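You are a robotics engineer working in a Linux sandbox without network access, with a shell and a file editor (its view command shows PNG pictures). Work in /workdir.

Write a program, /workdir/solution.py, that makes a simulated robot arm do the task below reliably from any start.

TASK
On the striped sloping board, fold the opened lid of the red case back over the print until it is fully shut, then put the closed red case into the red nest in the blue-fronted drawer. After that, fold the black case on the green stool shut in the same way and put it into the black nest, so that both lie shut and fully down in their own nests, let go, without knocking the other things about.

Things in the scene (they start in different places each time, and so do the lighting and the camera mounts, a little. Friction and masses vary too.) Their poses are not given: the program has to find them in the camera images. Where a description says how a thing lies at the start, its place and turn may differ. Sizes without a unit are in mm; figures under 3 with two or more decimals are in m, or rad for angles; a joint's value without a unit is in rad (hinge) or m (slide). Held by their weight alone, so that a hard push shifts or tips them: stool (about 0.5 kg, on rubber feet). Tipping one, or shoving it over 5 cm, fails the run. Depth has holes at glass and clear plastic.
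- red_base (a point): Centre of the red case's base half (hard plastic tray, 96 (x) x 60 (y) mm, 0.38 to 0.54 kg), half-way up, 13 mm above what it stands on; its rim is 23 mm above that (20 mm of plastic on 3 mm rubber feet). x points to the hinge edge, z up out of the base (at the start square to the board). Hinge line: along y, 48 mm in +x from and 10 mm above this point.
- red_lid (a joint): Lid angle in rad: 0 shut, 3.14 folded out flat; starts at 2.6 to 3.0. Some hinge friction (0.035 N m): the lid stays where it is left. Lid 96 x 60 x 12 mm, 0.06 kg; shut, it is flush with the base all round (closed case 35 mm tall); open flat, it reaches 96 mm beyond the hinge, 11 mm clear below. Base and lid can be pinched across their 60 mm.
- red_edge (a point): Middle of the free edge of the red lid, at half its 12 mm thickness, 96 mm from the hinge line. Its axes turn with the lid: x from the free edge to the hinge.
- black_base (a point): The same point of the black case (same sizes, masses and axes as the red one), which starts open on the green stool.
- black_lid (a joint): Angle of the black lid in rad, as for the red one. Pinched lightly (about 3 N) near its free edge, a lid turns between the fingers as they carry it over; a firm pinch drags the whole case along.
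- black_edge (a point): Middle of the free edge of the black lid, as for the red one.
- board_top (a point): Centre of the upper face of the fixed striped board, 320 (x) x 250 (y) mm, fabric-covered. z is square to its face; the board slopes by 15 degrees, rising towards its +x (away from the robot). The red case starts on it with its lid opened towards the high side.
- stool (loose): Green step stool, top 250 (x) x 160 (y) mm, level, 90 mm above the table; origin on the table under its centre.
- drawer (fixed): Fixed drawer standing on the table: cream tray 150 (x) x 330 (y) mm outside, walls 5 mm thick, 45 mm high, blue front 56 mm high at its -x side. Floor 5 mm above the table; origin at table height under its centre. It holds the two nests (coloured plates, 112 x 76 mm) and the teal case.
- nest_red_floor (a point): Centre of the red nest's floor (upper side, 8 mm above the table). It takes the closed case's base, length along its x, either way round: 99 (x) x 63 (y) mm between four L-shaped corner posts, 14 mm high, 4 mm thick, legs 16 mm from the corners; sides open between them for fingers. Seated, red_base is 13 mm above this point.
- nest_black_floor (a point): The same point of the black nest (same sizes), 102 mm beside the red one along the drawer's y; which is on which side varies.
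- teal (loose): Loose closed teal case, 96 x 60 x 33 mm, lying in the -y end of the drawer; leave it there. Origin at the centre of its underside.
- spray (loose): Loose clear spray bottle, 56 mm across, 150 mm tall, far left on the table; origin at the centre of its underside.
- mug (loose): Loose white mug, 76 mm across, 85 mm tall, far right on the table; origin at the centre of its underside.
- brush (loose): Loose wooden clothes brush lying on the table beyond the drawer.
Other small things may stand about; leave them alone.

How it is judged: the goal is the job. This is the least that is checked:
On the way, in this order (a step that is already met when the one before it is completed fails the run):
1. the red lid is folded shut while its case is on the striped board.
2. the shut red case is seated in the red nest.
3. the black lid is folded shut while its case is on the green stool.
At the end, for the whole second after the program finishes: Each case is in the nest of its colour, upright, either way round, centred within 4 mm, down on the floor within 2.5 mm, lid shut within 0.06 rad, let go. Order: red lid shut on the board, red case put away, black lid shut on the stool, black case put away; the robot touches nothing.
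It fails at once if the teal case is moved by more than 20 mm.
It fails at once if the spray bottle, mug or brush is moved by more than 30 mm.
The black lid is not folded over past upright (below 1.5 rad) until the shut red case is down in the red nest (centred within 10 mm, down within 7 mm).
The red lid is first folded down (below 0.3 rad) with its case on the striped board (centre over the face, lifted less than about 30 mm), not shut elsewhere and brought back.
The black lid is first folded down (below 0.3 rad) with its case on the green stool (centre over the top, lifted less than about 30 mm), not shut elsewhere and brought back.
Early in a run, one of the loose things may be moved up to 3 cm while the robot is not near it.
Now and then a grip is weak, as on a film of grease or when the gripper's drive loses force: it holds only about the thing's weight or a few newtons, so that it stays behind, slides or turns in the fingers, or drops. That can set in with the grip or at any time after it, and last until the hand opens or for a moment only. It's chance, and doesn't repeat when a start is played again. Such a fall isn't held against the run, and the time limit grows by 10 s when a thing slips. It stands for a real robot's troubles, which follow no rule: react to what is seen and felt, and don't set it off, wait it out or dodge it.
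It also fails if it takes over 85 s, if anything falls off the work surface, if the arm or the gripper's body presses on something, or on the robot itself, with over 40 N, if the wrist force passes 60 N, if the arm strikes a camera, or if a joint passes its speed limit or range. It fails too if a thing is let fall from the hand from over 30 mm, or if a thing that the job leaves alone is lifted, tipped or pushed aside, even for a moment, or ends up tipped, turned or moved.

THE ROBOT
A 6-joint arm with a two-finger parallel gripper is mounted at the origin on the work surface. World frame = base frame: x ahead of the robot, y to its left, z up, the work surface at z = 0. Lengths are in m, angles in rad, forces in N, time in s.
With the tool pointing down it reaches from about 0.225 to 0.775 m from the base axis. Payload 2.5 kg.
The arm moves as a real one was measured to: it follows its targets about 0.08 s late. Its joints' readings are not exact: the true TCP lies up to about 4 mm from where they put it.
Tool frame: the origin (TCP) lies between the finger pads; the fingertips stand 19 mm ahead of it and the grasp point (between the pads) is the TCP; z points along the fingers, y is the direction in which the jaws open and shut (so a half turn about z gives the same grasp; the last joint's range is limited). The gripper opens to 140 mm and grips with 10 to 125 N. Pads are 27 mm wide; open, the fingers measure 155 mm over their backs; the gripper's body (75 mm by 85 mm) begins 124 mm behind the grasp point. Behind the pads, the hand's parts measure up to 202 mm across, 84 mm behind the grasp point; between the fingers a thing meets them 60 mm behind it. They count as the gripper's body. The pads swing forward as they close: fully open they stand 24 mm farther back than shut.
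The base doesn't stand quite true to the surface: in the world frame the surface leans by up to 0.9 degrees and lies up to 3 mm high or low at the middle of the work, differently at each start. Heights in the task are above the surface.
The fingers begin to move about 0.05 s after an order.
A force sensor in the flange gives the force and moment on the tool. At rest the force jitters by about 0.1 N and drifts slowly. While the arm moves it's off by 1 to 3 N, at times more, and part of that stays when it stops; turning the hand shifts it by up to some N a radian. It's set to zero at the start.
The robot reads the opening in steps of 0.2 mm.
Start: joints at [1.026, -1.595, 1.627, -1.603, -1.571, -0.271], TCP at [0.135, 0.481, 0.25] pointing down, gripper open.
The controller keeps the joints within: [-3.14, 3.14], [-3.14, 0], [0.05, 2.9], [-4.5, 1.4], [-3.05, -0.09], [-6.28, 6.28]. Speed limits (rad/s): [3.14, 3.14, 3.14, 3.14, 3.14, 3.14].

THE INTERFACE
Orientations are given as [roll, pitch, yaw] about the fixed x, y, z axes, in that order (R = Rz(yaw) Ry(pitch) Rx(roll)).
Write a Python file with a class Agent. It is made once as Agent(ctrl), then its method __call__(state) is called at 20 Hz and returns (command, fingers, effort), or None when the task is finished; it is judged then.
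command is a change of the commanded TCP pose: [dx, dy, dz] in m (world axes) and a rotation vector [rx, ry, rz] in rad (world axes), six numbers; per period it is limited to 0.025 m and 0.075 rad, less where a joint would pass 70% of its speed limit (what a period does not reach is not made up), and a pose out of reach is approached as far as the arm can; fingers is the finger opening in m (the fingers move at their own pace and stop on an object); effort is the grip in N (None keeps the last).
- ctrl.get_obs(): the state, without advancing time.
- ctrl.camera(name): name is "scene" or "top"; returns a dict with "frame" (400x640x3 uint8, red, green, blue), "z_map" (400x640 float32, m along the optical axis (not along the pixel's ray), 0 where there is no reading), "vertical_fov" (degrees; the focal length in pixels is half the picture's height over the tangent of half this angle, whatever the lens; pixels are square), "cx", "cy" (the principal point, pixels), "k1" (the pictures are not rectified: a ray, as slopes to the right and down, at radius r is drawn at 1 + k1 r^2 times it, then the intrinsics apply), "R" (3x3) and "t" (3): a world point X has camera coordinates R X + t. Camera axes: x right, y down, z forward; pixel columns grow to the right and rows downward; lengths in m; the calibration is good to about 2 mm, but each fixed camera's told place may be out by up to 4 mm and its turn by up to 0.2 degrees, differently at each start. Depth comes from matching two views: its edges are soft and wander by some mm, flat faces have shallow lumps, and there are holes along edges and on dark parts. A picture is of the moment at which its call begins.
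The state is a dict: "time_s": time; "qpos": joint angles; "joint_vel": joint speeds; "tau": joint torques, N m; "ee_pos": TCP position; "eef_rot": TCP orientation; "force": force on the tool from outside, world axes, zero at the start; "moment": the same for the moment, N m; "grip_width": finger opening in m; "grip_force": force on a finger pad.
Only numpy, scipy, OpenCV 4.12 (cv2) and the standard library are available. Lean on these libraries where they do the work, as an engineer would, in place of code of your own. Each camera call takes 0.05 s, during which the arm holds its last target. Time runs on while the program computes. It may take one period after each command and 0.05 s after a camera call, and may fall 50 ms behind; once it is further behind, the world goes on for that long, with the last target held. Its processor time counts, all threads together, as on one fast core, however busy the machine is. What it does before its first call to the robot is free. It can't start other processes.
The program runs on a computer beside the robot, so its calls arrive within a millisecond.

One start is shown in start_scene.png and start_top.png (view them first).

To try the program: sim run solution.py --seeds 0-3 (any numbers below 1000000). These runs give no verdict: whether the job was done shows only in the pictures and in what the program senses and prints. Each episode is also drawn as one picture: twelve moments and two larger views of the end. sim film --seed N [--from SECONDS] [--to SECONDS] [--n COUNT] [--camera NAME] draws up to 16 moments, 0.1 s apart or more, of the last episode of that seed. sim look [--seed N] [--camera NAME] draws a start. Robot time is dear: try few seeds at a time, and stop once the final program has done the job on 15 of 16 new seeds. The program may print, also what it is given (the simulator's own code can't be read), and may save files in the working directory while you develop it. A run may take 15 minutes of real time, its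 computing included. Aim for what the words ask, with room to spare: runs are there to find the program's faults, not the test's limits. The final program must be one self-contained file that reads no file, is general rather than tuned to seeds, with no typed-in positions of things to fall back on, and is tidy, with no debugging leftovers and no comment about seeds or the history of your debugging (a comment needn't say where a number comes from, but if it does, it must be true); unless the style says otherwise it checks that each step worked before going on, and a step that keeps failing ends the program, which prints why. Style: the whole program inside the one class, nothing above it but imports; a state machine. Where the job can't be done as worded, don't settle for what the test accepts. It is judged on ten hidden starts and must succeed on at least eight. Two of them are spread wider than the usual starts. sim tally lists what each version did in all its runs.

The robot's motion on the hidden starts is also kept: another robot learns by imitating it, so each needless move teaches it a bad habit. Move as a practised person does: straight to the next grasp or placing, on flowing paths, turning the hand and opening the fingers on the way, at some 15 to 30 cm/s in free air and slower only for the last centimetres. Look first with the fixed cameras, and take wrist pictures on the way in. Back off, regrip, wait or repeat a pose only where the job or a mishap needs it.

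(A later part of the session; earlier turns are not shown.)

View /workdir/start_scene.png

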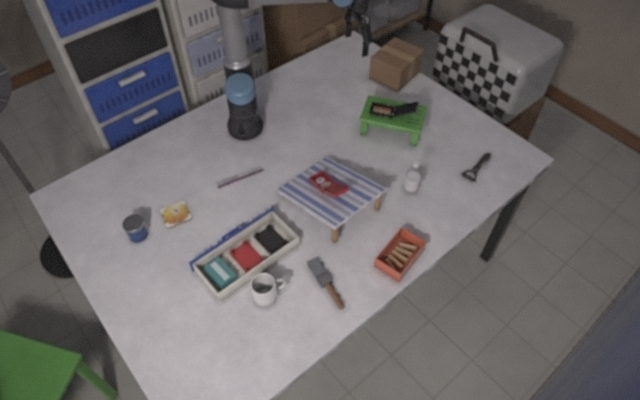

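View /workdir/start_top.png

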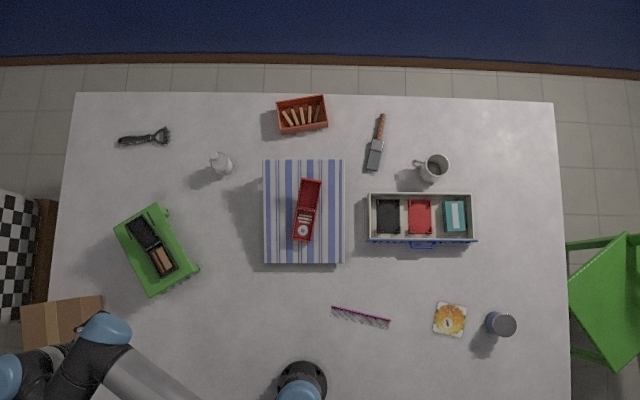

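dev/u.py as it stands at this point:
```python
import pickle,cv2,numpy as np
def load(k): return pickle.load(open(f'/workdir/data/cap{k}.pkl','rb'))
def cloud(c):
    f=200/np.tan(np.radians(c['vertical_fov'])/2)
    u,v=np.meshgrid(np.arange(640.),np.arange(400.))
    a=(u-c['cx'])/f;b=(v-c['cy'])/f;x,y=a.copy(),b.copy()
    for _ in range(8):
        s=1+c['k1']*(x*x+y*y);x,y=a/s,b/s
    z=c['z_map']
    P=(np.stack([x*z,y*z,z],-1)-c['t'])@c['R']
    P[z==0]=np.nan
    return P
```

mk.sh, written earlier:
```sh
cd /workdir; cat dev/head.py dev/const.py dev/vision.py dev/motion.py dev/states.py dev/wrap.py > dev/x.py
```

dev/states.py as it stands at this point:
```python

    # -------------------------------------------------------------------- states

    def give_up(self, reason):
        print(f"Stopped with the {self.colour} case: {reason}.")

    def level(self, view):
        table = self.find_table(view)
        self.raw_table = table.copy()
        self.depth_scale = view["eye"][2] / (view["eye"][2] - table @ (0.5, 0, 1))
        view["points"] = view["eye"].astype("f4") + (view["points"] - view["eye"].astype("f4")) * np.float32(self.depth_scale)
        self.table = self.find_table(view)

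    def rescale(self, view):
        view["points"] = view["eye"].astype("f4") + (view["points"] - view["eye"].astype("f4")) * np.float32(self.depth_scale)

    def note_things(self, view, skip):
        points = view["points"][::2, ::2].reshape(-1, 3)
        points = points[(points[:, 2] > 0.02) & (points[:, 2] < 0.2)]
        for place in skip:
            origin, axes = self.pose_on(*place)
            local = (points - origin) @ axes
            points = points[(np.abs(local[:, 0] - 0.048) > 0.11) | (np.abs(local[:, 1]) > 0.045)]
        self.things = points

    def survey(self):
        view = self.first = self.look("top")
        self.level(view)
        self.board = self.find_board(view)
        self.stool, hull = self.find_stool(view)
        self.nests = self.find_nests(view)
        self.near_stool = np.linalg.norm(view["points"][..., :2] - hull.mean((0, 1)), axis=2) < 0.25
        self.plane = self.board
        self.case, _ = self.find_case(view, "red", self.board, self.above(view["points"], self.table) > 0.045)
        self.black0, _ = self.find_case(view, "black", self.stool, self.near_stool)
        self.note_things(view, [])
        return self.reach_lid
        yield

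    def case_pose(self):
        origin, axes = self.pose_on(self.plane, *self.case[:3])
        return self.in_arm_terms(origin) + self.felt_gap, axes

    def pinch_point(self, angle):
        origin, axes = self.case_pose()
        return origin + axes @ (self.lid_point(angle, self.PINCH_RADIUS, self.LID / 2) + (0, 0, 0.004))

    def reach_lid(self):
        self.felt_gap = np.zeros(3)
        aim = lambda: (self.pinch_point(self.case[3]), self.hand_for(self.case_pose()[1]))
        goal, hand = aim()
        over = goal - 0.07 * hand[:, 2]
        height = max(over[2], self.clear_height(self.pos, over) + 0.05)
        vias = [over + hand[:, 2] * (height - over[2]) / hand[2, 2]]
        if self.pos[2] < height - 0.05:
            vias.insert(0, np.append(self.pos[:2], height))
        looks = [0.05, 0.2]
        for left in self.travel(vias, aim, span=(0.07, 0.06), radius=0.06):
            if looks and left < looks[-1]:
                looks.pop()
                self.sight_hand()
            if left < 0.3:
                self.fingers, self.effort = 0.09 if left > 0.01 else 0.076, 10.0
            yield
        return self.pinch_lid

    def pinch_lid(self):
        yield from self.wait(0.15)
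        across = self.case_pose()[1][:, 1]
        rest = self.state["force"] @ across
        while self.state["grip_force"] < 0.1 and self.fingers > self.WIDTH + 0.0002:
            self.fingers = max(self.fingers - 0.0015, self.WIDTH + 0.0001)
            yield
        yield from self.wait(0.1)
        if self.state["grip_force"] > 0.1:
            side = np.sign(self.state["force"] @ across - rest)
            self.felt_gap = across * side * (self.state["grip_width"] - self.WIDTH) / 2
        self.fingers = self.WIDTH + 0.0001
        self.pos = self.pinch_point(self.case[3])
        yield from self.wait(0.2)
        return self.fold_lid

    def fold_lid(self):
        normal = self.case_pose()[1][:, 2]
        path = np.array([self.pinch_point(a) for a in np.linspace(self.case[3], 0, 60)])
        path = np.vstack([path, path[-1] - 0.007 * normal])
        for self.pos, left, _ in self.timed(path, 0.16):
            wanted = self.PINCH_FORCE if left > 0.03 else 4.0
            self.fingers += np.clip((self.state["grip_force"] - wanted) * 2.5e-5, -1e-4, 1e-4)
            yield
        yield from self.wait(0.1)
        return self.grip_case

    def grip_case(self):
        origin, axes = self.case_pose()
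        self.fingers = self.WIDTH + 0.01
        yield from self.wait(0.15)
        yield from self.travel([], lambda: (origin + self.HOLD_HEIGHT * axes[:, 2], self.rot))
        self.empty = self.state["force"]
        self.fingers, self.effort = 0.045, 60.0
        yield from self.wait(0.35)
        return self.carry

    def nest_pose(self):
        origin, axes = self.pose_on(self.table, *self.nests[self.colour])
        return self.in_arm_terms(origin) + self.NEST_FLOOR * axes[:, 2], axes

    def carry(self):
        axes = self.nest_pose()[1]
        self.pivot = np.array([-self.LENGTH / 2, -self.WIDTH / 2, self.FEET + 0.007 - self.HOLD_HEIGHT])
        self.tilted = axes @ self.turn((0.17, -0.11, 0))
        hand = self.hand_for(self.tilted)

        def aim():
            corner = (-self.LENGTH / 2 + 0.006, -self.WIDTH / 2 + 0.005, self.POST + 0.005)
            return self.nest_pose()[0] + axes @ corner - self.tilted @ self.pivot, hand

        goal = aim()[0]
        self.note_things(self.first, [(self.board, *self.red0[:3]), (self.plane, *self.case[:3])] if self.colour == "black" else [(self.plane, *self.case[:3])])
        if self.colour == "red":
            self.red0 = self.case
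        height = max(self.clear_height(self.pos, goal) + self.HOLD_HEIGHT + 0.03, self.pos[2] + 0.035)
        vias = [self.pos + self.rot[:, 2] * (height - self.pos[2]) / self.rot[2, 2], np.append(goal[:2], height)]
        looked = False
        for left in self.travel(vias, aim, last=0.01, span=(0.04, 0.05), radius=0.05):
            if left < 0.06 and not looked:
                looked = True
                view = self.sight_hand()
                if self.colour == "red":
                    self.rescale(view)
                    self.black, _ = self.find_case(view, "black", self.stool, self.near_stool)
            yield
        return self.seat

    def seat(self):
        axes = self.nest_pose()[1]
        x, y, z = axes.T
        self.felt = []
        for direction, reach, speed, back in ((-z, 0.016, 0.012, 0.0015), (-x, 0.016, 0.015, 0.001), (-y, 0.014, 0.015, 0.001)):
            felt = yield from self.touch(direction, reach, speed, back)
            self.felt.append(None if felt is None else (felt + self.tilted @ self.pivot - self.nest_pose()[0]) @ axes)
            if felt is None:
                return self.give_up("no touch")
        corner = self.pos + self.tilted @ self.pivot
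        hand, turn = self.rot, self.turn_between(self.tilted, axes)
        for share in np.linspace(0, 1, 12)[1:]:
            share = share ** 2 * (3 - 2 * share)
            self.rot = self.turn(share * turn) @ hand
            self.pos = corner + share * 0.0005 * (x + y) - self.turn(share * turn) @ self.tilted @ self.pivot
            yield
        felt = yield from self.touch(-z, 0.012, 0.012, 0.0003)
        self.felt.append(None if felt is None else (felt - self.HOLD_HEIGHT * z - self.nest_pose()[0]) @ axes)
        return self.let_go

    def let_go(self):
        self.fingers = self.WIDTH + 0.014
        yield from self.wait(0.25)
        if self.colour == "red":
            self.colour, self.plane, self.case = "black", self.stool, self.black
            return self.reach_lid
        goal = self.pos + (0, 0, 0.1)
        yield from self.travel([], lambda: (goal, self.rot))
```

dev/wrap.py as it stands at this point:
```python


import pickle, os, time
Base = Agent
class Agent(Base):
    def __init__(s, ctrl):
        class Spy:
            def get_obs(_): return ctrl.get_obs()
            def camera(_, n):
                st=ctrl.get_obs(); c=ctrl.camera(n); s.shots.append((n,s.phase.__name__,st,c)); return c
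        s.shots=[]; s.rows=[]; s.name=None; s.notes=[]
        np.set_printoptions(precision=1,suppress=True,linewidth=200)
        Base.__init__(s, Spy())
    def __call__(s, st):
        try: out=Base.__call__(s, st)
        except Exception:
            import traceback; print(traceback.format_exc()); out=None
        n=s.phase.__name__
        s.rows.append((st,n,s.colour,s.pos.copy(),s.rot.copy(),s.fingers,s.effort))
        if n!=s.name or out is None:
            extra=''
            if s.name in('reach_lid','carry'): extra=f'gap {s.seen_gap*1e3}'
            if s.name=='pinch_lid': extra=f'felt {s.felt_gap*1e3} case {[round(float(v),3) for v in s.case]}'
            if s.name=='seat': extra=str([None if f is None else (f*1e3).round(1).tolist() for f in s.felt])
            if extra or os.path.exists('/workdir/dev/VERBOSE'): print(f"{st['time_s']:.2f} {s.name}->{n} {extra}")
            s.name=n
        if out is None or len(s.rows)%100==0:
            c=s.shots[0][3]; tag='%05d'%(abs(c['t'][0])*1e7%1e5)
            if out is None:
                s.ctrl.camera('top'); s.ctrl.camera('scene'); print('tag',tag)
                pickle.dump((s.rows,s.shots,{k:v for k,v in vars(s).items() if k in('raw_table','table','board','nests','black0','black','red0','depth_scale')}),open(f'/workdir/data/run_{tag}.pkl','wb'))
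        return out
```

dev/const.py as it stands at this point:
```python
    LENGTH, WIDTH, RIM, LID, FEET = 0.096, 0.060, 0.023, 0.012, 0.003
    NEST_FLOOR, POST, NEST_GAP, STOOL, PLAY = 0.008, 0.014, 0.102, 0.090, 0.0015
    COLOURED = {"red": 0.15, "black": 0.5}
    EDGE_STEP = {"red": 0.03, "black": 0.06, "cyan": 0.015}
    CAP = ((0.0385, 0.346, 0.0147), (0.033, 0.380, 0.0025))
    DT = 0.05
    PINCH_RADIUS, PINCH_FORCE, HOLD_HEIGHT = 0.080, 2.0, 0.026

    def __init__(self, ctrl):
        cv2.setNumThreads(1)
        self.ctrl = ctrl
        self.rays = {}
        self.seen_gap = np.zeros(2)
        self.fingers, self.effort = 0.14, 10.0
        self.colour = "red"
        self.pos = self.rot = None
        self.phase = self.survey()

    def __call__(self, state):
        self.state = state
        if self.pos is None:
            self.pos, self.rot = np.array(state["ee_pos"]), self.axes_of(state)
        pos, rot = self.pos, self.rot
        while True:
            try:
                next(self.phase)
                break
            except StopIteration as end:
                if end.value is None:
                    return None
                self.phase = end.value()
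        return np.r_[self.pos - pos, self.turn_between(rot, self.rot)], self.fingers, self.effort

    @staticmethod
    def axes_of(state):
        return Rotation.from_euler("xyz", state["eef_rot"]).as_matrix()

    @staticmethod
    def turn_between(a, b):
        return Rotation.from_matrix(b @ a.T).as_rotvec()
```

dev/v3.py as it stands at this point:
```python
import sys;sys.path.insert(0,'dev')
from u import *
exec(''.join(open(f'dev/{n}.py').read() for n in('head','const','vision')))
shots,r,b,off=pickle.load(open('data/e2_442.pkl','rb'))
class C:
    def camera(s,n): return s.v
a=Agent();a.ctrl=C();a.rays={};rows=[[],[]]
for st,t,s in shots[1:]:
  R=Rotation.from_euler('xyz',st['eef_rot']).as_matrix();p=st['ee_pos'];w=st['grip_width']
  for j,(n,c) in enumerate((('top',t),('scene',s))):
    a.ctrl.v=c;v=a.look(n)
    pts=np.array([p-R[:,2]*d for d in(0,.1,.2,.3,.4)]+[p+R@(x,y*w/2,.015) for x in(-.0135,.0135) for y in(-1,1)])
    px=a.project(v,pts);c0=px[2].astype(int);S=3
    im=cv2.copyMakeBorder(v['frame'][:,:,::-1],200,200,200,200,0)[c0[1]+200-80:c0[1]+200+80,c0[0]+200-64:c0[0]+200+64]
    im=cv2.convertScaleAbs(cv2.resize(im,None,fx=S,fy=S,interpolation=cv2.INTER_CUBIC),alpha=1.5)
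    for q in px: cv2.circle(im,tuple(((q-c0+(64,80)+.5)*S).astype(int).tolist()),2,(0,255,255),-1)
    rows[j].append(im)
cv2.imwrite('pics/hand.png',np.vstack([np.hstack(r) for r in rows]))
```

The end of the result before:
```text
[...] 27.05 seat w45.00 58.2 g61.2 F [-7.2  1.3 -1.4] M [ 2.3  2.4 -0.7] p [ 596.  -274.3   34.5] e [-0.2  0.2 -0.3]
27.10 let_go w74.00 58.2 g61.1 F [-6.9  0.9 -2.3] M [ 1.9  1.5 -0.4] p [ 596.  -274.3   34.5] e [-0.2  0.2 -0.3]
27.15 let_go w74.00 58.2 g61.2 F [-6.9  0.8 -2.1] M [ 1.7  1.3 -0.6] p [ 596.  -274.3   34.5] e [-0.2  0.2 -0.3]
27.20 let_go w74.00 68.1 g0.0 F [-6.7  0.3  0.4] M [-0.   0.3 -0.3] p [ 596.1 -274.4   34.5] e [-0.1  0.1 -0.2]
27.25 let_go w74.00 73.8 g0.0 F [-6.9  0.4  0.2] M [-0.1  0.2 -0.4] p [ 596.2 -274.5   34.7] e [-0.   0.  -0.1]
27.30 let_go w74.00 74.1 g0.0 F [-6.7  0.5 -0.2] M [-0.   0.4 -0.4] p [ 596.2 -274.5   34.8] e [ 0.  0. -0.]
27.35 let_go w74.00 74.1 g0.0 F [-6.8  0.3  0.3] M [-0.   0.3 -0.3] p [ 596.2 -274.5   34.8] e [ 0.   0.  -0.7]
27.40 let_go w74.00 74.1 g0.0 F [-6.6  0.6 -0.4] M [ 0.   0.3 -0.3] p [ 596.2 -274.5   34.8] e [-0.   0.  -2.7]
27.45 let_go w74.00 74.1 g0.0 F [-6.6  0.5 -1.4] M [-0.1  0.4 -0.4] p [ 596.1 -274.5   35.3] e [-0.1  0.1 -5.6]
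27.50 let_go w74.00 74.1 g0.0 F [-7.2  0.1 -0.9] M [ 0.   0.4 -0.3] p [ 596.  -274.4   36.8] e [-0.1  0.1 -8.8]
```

```bash
cd /workdir; python3 - <<'E'
s=open('dev/states.py').read()
i=s.index("    def fold_lid");j=s.index("    def grip_case")
s=s[:i]+'''    def fold_lid(self):
        origin, axes = self.case_pose()
        first = self.case[3]
        spoke = lambda a: axes @ (-np.cos(a), 0, np.sin(a))
        angles = np.linspace(first, 0, 60)
        path = np.array([self.pinch_point(a) + 0.005 * (spoke(a) - spoke(first)) for a in angles])
        path = np.vstack([path, path[-1] - 0.007 * axes[:, 2]])
        hinge = origin + axes @ self.lid_point(0, 0, 0)
        give = np.zeros(3)
        self.dbg = []
        for point, left, _ in self.timed(path, 0.16):
            wanted = self.PINCH_FORCE if left > 0.02 else 3.0
            self.fingers += np.clip((self.state["grip_force"] - wanted) * 2.5e-5, -1e-4, 1e-4)
            force = self.state["force"] - self.free_force
            sideways = (self.state["moment"] - self.free_moment) @ axes[:, 0] / 0.28
            outward = self.state["ee_pos"] - hinge
            outward -= (outward @ axes[:, 1]) * axes[:, 1]
            outward /= np.linalg.norm(outward)
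            give += 4e-5 * sideways * axes[:, 1] + 1e-4 * (force @ outward) * outward
            self.dbg.append((force @ outward, force @ np.cross(outward, axes[:, 1]), sideways, self.state["grip_force"]))
            self.pos = point + give
            yield
        self.give = give @ axes
        self.felt_gap = self.felt_gap + (give @ axes[:, 1]) * axes[:, 1]
        yield from self.wait(0.1)
        return self.grip_case

'''+s[j:]
s=s.replace('''        rest = self.state["force"] @ across
''','''        rest = self.state["force"] @ across
        self.free_force, self.free_moment = self.state["force"], self.state["moment"]
''')
s=s.replace('''        yield from self.wait(0.15)
        yield from self.travel([], lambda: (origin''','''        yield
        self.look("top")
        self.look("scene")
        yield from self.travel([], lambda: (origin''')
s=s.replace("view = self.first = self.look(\"top\")","self.look('scene')\n        view = self.first = self.look(\"top\")")
s=s.replace("-self.LENGTH / 2 + 0.006,","-self.LENGTH / 2 + 0.009,").replace("(-x, 0.016, 0.015","(-x, 0.022, 0.02")
s=s.replace("        return self.seat\n","        self.look('scene')\n        return self.seat\n")
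open('dev/states.py','w').write(s)
s=open('dev/wrap.py').read()
s=s.replace("            if s.name=='seat'","            if s.name=='fold_lid': extra=f'give {s.give*1e3} rad/tan/side/grip\\n{np.array([c.mean(0) for c in np.array_split(np.array(s.dbg),10)]).T}'\n            if s.name=='seat'")
open('dev/wrap.py','w').write(s)
E
sed -i 's/0.080, 2.0, 0.026/0.077, 1.4, 0.026/' dev/const.py; rm dev/VERBOSE; sh dev/mk.sh; sim run dev/x.py --seeds 0-3
```

```text
seed 0: ran (30.84 s, 0.09 s of it while the program computed)
  peaks (forces smoothed over 0.04 s; joint_speed as a share of its limit): {'wrist_N': 47.57, 'joint_speed': 0.28}
  printed:
    3.29 reach_lid->pinch_lid gap [4.8 1.7]
    4.29 pinch_lid->fold_lid felt [-0. -0.  0.] case [0.437, 0.055, 6.232, 2.917]
    6.34 fold_lid->grip_case give [-2.6 -0.9  3.4] rad/tan/side/grip
    [[ 0.3  0.7  0.4  1.3  0.9  1.7  2.4  2.2  2.4  3.1]
     [-1.2 -2.9 -1.6 -2.  -1.  -1.2 -0.8 -1.3 -1.  -4.3]
     [-0.9 -0.3 -0.1 -0.2 -0.5 -0.7 -0.6 -0.7 -0.8 -1.3]
     [ 0.6  1.2  1.4  1.3  1.3  1.2  1.   1.4  2.   4.1]]
    10.04 carry->seat gap [ 7.4 -0.3]
    12.89 seat->let_go [[-38.9, -25.0, 10.5], [-42.6, -25.0, 12.0], [-41.6, -32.4, 12.0], [6.9, -0.9, 4.1]]
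    17.09 reach_lid->pinch_lid gap [6.3 3.1]
    18.09 pinch_lid->fold_lid felt [0. 0. 0.] case [0.465, 0.316, 2.539, 2.652]
    19.99 fold_lid->grip_case give [-3.3 -0.4  4.8] rad/tan/side/grip
    [[-0.   0.6  2.2  2.5  2.7  1.7  1.8  3.9  4.3  3.4]
     [-1.3 -1.7 -1.9 -1.8 -1.  -1.4 -0.4 -0.8 -2.1 -4.4]
     [-0.6 -0.4  0.5  0.2 -0.4 -1.2 -0.9 -0.7 -0.5  1.7]
     [ 0.3  0.6  1.2  1.5  1.7  1.   1.1  1.8  3.1  4.1]]
    24.74 carry->seat gap [ 5.  -1.4]
    28.19 seat->let_go [[-39.0, -25.1, 12.3], [-52.4, -25.1, 13.8], [-51.4, -33.4, 13.8], [-2.9, -1.9, 1.2]]
    tag 43623
seed 1: ran (30.12 s, 0.07 s of it while the program computed)
  peaks (forces smoothed over 0.04 s; joint_speed as a share of its limit): {'wrist_N': 10.89, 'joint_speed': 0.23}
  printed:
    2.97 reach_lid->pinch_lid gap [-4.   5.7]
    3.82 pinch_lid->fold_lid felt [ 0.2 -2.  -0. ] case [0.438, 0.166, 0.09, 2.751]
    5.77 fold_lid->grip_case give [-2.1 -1.3  2.8] rad/tan/side/grip
    [[ 0.   0.   1.   1.3  1.6  1.   2.   1.5  2.1  2.4]
     [-2.2 -2.9 -1.9 -1.7 -1.3 -0.5 -0.8  0.1 -0.4 -3.2]
     [ 1.1 -0.9 -1.4 -2.5 -2.8 -1.   0.3  0.4 -0.1 -1.1]
     [ 2.5  2.5  1.7  1.1  1.1  0.9  1.1  0.9  1.4  3.3]]
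    9.42 carry->seat gap [-1.3  5.6]
    12.62 seat->let_go [[-38.9, -25.0, 12.2], [-45.5, -25.0, 13.7], [-44.5, -32.7, 13.7], [4.0, -1.2, -0.5]]
    16.47 reach_lid->pinch_lid gap [-2.  5.]
    17.22 pinch_lid->fold_lid felt [-1.  -3.3  0. ] case [0.395, 0.425, 5.984, 2.804]
    19.17 fold_lid->grip_case give [-3.1  1.3  3. ] rad/tan/side/grip
    [[ 0.6  0.4 -0.   0.6  1.7  1.7  2.4  1.9  3.5  3.4]
     [-2.1 -2.8 -1.5 -2.1 -1.6 -1.4 -0.9 -0.6 -0.6 -3. ]
     [ 1.   0.5  0.7  0.8  1.1  1.5  1.7  1.4  1.1 -1.1]
     [ 0.8  1.   1.   1.5  1.7  1.6  1.1  1.2  1.8  3.6]]
    24.02 carry->seat gap [-2.6  5.5]
    27.47 seat->let_go [[-39.0, -25.0, 14.7], [-54.7, -25.0, 16.2], [-53.7, -33.1, 16.2], [-5.2, -1.6, 2.4]]
    tag 85517
seed 2: ran (29.8 s, 0.05 s of it while the program computed)
  peaks (forces smoothed over 0.04 s; joint_speed as a share of its limit): {'wrist_N': 36.24, 'joint_speed': 0.52}
  printed:
    3.55 reach_lid->pinch_lid gap [3.5 0.4]
    4.35 pinch_lid->fold_lid felt [-0.8 -2.7 -0.1] case [0.495, 0.011, 5.982, 2.701]
    6.25 fold_lid->grip_case give [-1.7  0.2 -0.6] rad/tan/side/grip
    [[  0.1   0.1  -0.5  -1.4  -0.6   0.3   0.5   0.    1.7   3. ]
     [ -1.1  -1.6  -0.7   0.1   0.5   0.9   0.7   0.6  -5.3 -27.3]
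     [  0.6   0.2  -0.   -0.    0.   -0.   -0.    0.    0.3   0.2]
     [  0.3   0.2   0.    0.    0.    0.    0.    0.    3.5  15.5]]
    9.65 carry->seat gap [ 6.  -0.4]
    12.80 seat->let_go [[-38.9, -25.0, 13.6], [-45.8, -25.0, 15.1], [-44.8, -33.8, 15.1], [3.7, -2.3, 1.4]]
    16.90 reach_lid->pinch_lid gap [5.1 1.2]
    17.90 pinch_lid->fold_lid felt [ 0. -0.  0.] case [0.466, 0.25, 1.276, 2.797]
    19.85 fold_lid->grip_case give [0.4 0.8 2.1] rad/tan/side/grip
    [[  0.5   0.9   1.7   1.7   1.2  -0.2   0.8   0.4  -0.3   1.8]
     [ -0.7  -1.8  -1.4  -2.3  -1.4  -0.5  -0.5  -0.1   0.5 -18.2]
     [ -0.8  -0.5   0.2   0.4   0.1   0.    0.    0.    0.    7.6]
     [  0.4   0.6   0.8   1.    0.4   0.    0.    0.    0.   11. ]]
    24.30 carry->seat gap [ 4.9 -1.3]
    27.15 seat->let_go [[-39.0, -25.1, 11.1], [-41.4, -25.1, 12.6], [-40.4, -34.1, 12.6], [8.1, -2.6, 4.4]]
    tag 45148
seed 3: ran (26.95 s, 0.05 s of it while the program computed)
  peaks (forces smoothed over 0.04 s; joint_speed as a share of its limit): {'wrist_N': 30.93, 'joint_speed': 0.29}
  printed:
    3.05 reach_lid->pinch_lid gap [ 0.4 -1.4]
    4.05 pinch_lid->fold_lid felt [-0. -0. -0.] case [0.436, 0.143, 6.16, 2.876]
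    6.05 fold_lid->grip_case give [-3.  -2.2  2.8] rad/tan/side/grip
    [[ 0.3  0.2  0.5  0.8  1.1  1.8  1.8  1.9  3.   4.1]
     [-1.2 -1.9 -0.6 -0.8  0.1 -0.7 -0.9 -0.3 -1.  -1.7]
     [-0.6 -0.4 -0.7 -1.2 -1.9 -2.2 -2.2 -2.2 -2.  -1.2]
     [ 1.2  1.3  1.1  1.   1.2  1.3  1.2  1.3  2.1  3.3]]
    9.40 carry->seat gap [ 3.2 -4.2]
    13.05 seat->let_go [[-38.9, -25.1, 10.7], [-47.7, -25.1, 12.2], [-46.7, -33.5, 12.2], [1.8, -2.0, -2.5]]
    17.05 reach_lid->pinch_lid gap [ 3.2 -0.5]
    18.05 pinch_lid->fold_lid felt [-0.  0.  0.] case [0.407, 0.433, 0.055, 2.96]
    20.10 fold_lid->grip_case give [-1.8 -0.6 -0.3] rad/tan/side/grip
    [[  0.   -0.2   0.2  -0.9  -0.3  -0.4   0.4   0.1   0.1   4.9]
     [ -0.9  -1.8  -0.8   0.    0.2   0.4   0.4   0.7   0.3 -26.3]
     [  0.6   0.5  -0.   -0.   -0.   -0.   -0.   -0.   -0.   -6.5]
     [  0.3   0.3   0.    0.    0.    0.    0.    0.    0.   13.5]]
    24.15 carry->seat gap [ 2.3 -3.7]
    Stopped with the black case: no touch.
    25.55 seat->seat [[-39.0, -25.1, 18.9], None]
    tag 95903
seed 0 drawn, picture: /workdir/pics/film_19_0.png
seed 1 drawn, picture: /workdir/pics/film_19_1.png
seed 2 drawn, picture: /workdir/pics/film_19_2.png
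seed 3 drawn, picture: /workdir/pics/film_19_3.png
4 run
```

```bash
cd /workdir; cat > dev/v4.py <<'E'
import sys;sys.path.insert(0,'dev')
from u import *
exec(''.join(open(f'dev/{n}.py').read() for n in('head','const','vision','motion','states')))
np.set_printoptions(precision=1,suppress=True,linewidth=200)
class C:
    def camera(s,n): return s.v
T=[]
for tag in sys.argv[1:]:
    rows,shots,V=pickle.load(open(f'data/run_{tag}.pkl','rb'))
    a=Agent(C());a.__dict__.update(V);k=0;row=[]
    def L(sh): a.ctrl.v=sh[3];return a.look(sh[0])
    s0=L(shots[0])
    for sh in shots:
        if sh[1]!='grip_case': continue
        col=('red','black')[k//2];k+=1
        p=V['red0'] if col=='red' else V['black'];pl=V['board'] if col=='red' else V['table']+(0,0,.09)
        v=L(sh)
        if sh[0]=='scene': p,_=a.fit_outline(s0,[(col,lambda q:a.case_boxes(pl,*q))],p,(.03,.03,.3,.1))
        q,ag=a.fit_outline(v,[(col,lambda q:a.case_boxes(pl,*q,0))],p[:3],(.01,.01,.03))
        o,A=a.pose_on(pl,*p[:3]);o2,_=a.pose_on(pl,*q)
        print(tag,col,sh[0],(o2-o)@A*1e3,np.degrees(q[2]-p[2]).round(1),ag)
        bx=a.case_boxes(pl,*q,0);px=a.project(v,bx);c=px.reshape(-1,2).mean(0).astype(int);S=6
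        im=cv2.convertScaleAbs(cv2.resize(v['frame'][c[1]-36:c[1]+36,c[0]-36:c[0]+36,::-1],None,fx=S,fy=S,interpolation=cv2.INTER_CUBIC),alpha=1.6)
        w,n=a.outline(v,bx,())
        for z in a.project(v,w@bx.reshape(-1,3)): cv2.circle(im,tuple(((z-c+36.5)*S).astype(int).tolist()),1,(0,255,255),-1)
        row.append(im)
    T.append(np.hstack(row[:4]))
cv2.imwrite('pics/post.png',np.vstack(T))
E
python3 dev/v4.py 43623 85517 45148 95903
```

View /workdir/pics/post.png

```text
43623 red top [-2.   1.2  0. ] -0.9 44
43623 red scene [-3.3  2.9  0. ] -0.7 20
43623 black top [-2.4 -8.9  0. ] -0.0 5
43623 black scene [0.3 5.3 0. ] -0.5 18
85517 red top [-3.9  0.9 -0. ] -0.4 32
85517 red scene [-7.6  4.2  0. ] -1.0 26
85517 black top [0.7 3.7 0. ] -1.0 29
85517 black scene [-8.   4.6 -0. ] -0.0 28
45148 red top [12.   0.2 -0. ] 0.8 59
45148 red scene [19.4 -1.4  0. ] 0.6 22
45148 black top [5.6 0.7 0. ] 1.1 19
45148 black scene [1.6 1.1 0. ] 0.2 19
95903 red top [-3.1  2.2  0. ] -0.0 37
95903 red scene [-8.4  4.7 -0. ] -1.2 30
95903 black top [ -6.3 -10.1   0. ] -0.6 18
95903 black scene [0.  0.8 0. ] -0.1 13
```

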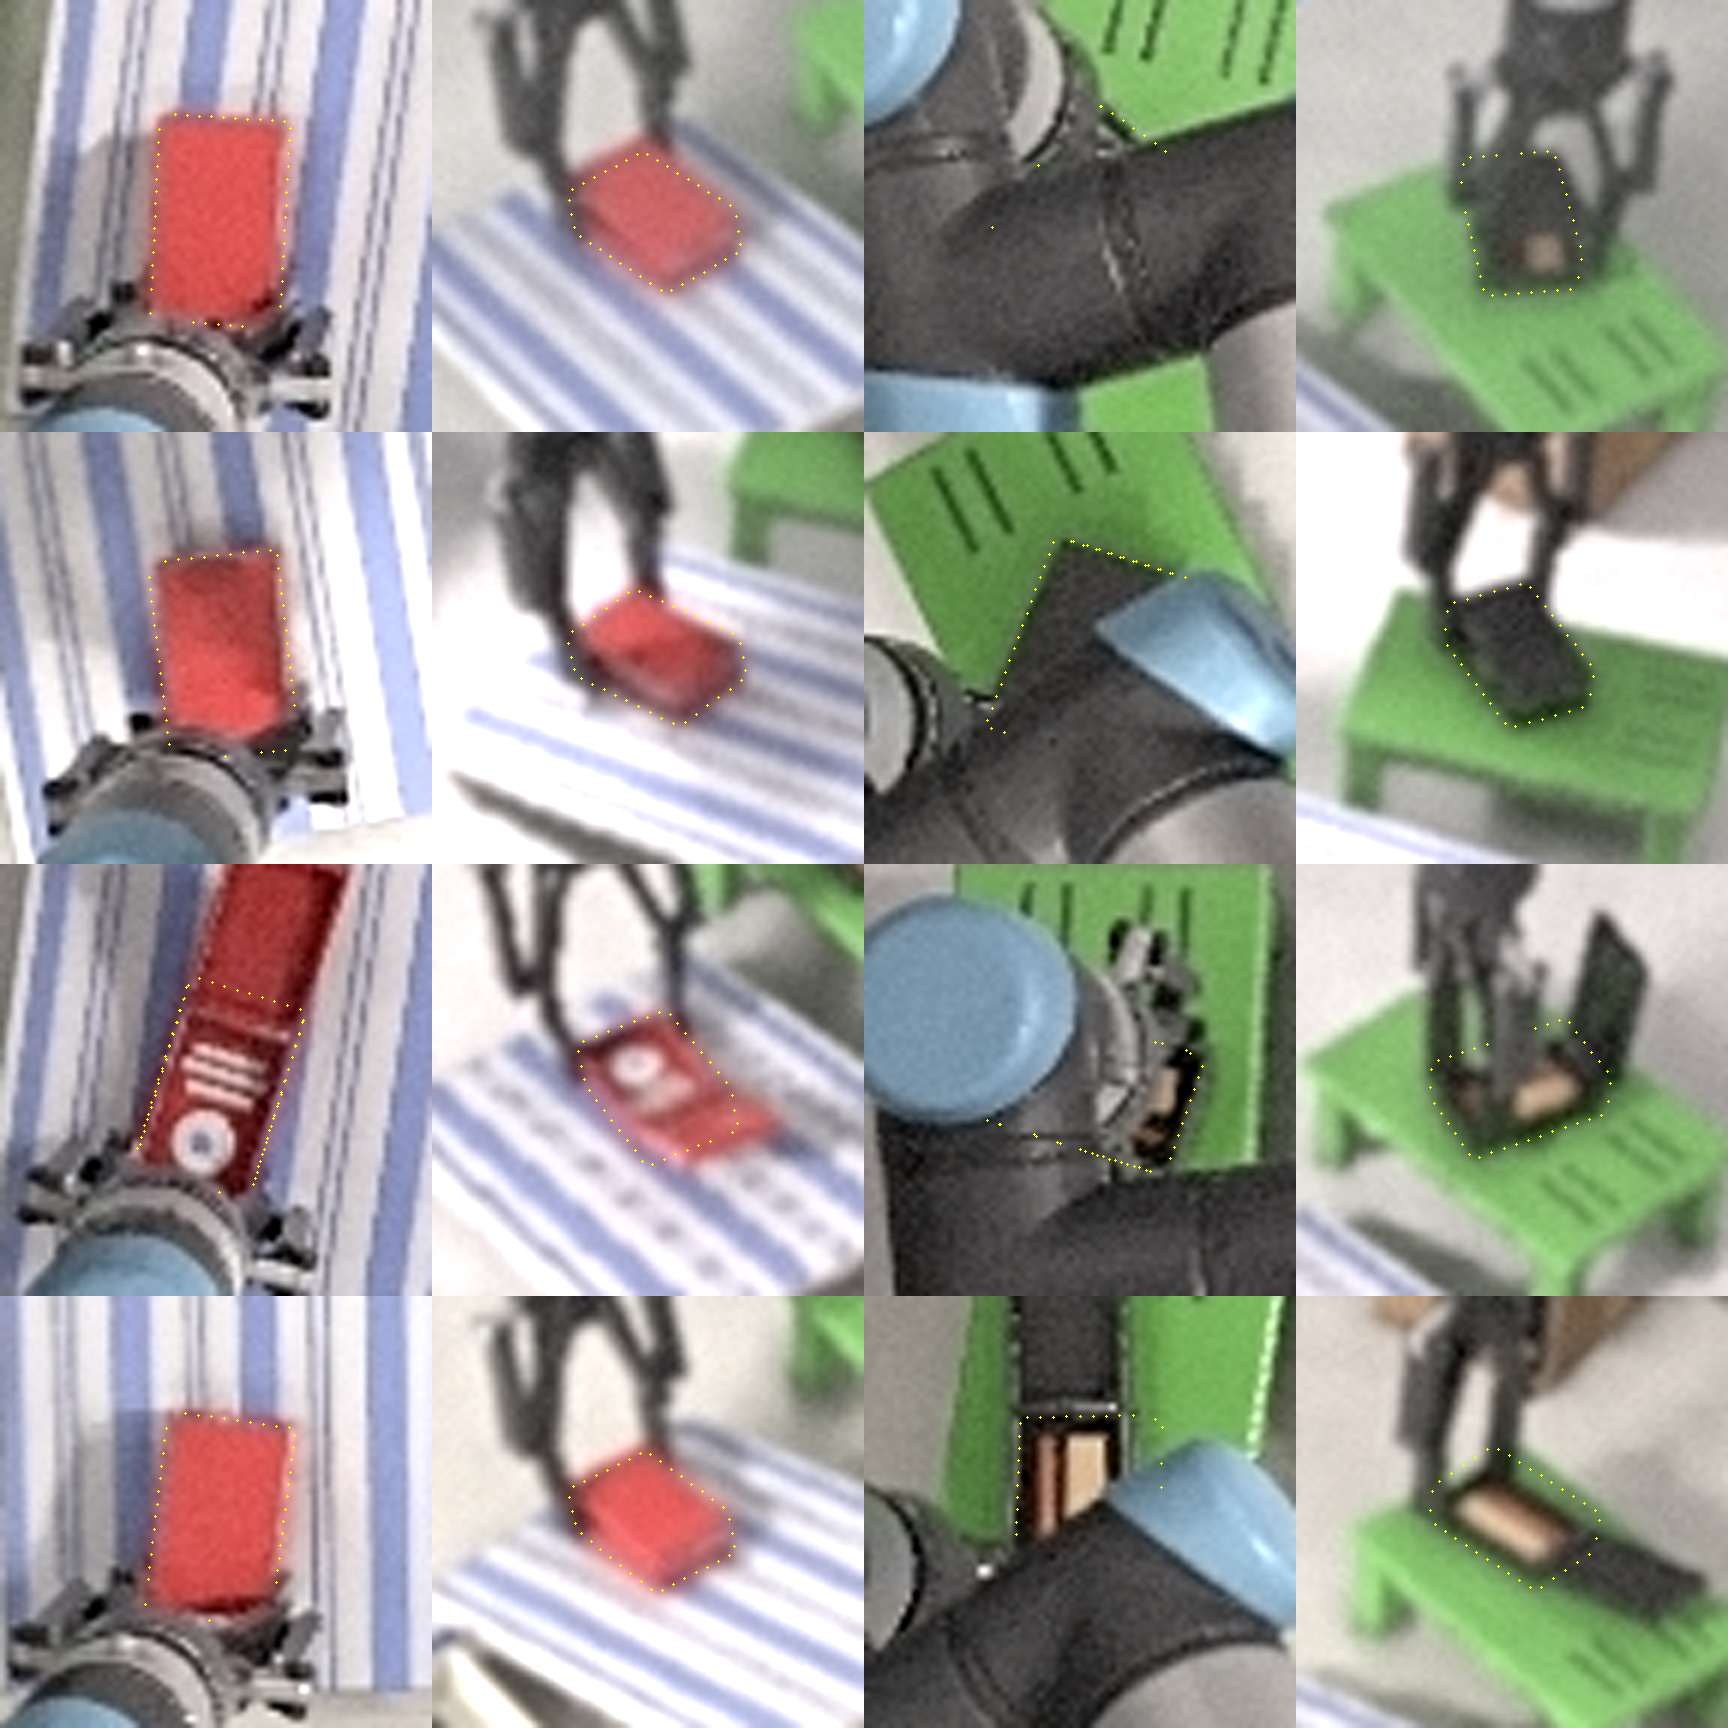

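```bash
cd /workdir; cat > dev/capfit2.py <<'E'
import sys,glob;sys.path.insert(0,'dev')
from u import *
from scipy.optimize import least_squares
exec(''.join(open(f'dev/{n}.py').read() for n in('head','const','vision','motion','states')))
np.set_printoptions(precision=2,suppress=True,linewidth=200)
class C:
    def camera(s,n): return s.v
obs=[];tags=sys.argv[1:]
for k,tag in enumerate(tags):
    rows,shots,V=pickle.load(open(f'data/run_{tag}.pkl','rb'));a=Agent(C())
    T=np.array([r[0]['time_s'] for r in rows]);P=np.array([r[0]['ee_pos'] for r in rows]);out=[]
    for n,ph,st,c in shots[2:]:
        a.ctrl.v=c;v=a.look(n);cap=a.cap_shape(st)
        px=a.project(v,cap).mean((0,1))
        if not(30<px[0]<610 and 20<px[1]<370): continue
        g,ag=a.fit_outline(v,[('cyan',lambda p:cap+(*p,0))],(0,0),(.01,.01))
        b=cap+(*g,0);w,nn=a.outline(v,b,());q=a.project(v,w@b[0]);s=np.arange(-3,3.1,.5)
        pr=a.sample(v['cyan'],q[:,None]+s[:,None]*nn[:,None]);pr=np.maximum.accumulate(pr[:,::-1],1)[:,::-1];f=pr[:,:-2]-pr[:,2:];m=s[1:-1]
        sh=f**2*(abs(m-m[f.argmax(1)][:,None])<1.3)+1e-9;e=(q+nn*(sh@m/sh.sum(1))[:,None])[f.max(1)>.015]
        i=np.searchsorted(T,st['time_s']-1e-3).clip(1,len(T)-1);vel=(P[i]-P[i-1])/(T[i]-T[i-1])
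        R=a.axes_of(st)@a.turn((0,0,-st['qpos'][5]))
        obs.append((2*k+(n=='scene'),{x:v[x] for x in('R','t','k1','f','cx','cy')},st['ee_pos'],R,e,vel,ph))
        if n=='top':
            L=(v['points']-st['ee_pos'])@R;kk=(np.hypot(L[...,0],L[...,1])<.02)&(L[...,2]<-.3);out.append((ph[:5],ag,round(float(np.median(L[kk,2])*-1e3),1)))
    print(tag,'table',(V['raw_table']@(.5,0,1)*1e3).round(1),out)
th=np.linspace(0,2*np.pi,20,endpoint=False);c,s=np.cos(th),np.sin(th)
def model(m): return np.vstack([np.c_[m[0]*c+m[6],m[0]*s,-m[1]+m[2]*c],np.c_[m[3]*c+m[7],m[3]*s,-m[4]+m[5]*c]])*1e-3
N=9
def one(x,o,d=np.zeros(3)):
    j,v,p,R,cn,vel,_=o;y=x[N+6*j:N+6*j+6];eye=-v['R'].T@v['t']
    X=model(x)@R.T+p-vel*x[8]*1e-3;X=X+y[:3]*1e-3+np.cross(y[3:]*1e-3,X-eye)+d
    h=cv2.convexHull(a.project(v,X).astype('f4'))[:,0].astype(float);E=np.roll(h,-1,0)-h;n=np.c_[E[:,1],-E[:,0]]/np.hypot(*E.T)[:,None]
    return (cn@n.T-(h*n).sum(1)).max(1)
def res(x): return np.r_[np.concatenate([one(x,o) for o in obs]),(x[N:].reshape(-1,6)/[2.7,2.7,2.7,2,2,2]).ravel()*.6]
x0=np.r_[38.5,346,14.7,33,380,2.5,0,0,0,np.zeros(12*len(tags))]
x=least_squares(res,x0,jac=lambda x:np.array([(res(x+d)-res(x-d))/.2 for d in .1*np.eye(len(x))]).T,loss='soft_l1',f_scale=.5,max_nfev=12)
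print(x.x[:N],np.std(x.fun));print(x.x[N:].reshape(-1,12))
for o in obs:
    if o[0]%2==0:
        f=lambda d:one(x.x,o,np.r_[d,0]*1e-3)
        print(o[6][:5],least_squares(f,[0,0],jac=lambda x:np.array([(f(x+d)-f(x-d))/.2 for d in .1*np.eye(2)]).T,loss='soft_l1',f_scale=.5).x,end=' ')
E
time OMP_NUM_THREADS=1 python3 dev/capfit2.py 43623 85517 45148 95903
```

```text
43623 table -2.4 [('reach', 44, 379.6), ('reach', 27, 379.3), ('grip_', 29, 379.1), ('carry', 33, 377.5), ('reach', 31, 380.6), ('reach', 35, 380.2), ('grip_', 34, 379.0), ('carry', 35, 378.9), ('let_g', 29, 379.7)]
85517 table -11.6 [('reach', 49, 376.4), ('reach', 36, 375.6), ('grip_', 37, 374.9), ('carry', 35, 373.1), ('reach', 41, 376.7), ('reach', 42, 376.2), ('grip_', 34, 376.4), ('carry', 38, 372.7), ('let_g', 34, 372.8)]
45148 table -2.8 [('reach', 45, 381.2), ('reach', 47, 380.7), ('grip_', 32, 379.9), ('carry', 35, 380.3), ('reach', 45, 382.3), ('reach', 49, 381.7), ('grip_', 41, 381.7), ('carry', 39, 381.0), ('let_g', 45, 381.8)]
95903 table 0.7 [('reach', 38, 384.9), ('reach', 33, 384.6), ('grip_', 34, 384.3), ('carry', 33, 385.4), ('reach', 32, 384.4), ('reach', 34, 383.9), ('grip_', 32, 383.8), ('carry', 28, 385.8), ('seat', 33, 385.0)]
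[ 39.61 349.98  15.01  35.83 378.59   4.9    0.22   0.57   1.83] 0.703301250509233
[[ 2.11 -2.33  1.27  3.66 -3.43 -2.2  -0.52 -5.87  1.61  4.54  2.01 -1.81]
 [-3.11  2.57 -3.89  3.31 -1.93  0.37 -0.2  -1.51 -3.27  3.18 -2.39  0.58]
 [ 3.15  1.82 -1.21 -1.81 -1.92 -0.81 -0.34  1.37 -3.12  3.69 -1.87  1.65]
 [ 1.25 -1.68  3.43 -1.06 -0.35 -0.08  1.58 -1.69 -0.78 -0.68 -0.56 -0.16]]
reach [-0.05 -0.35] reach [ 0.15 -0.36] grip_ [-0.17  0.19] carry [0.98 0.67] reach [-0.08  0.47] reach [ 0.05 -0.12] grip_ [ 0.13 -0.35] carry [-0.41  0.24] let_g [-0.55 -0.01] reach [ 0.34 -0.54] reach [-0.62  0.83] grip_ [-0.13 -1.09] carry [0.63 0.22] reach [-0.26 -0.03] reach [0.09 0.29] grip_ [0.48 0.5 ] carry [-0.08  0.02] let_g [-0.33 -0.21] reach [-0.35  0.66] reach [-0.27 -0.55] grip_ [ 0.38 -0.13] carry [0.07 0.06] reach [ 0.16 -0.54] reach [-0.18  0.57] grip_ [ 0.47 -0.09] carry [ 0.25 -0.19] let_g [-0.1  -0.36] reach [-0.19 -0.22] reach [-0.35  0.32] grip_ [0.29 0.7 ] carry [ 0.25 -0.25] reach [0.07 0.08] reach [-0.16 -1.17] grip_ [0.1  0.24] carry [0.36 0.12] seat [-0.56 -0.  ] 

real	0m7.874s
user	0m7.550s
sys	0m0.209s
```

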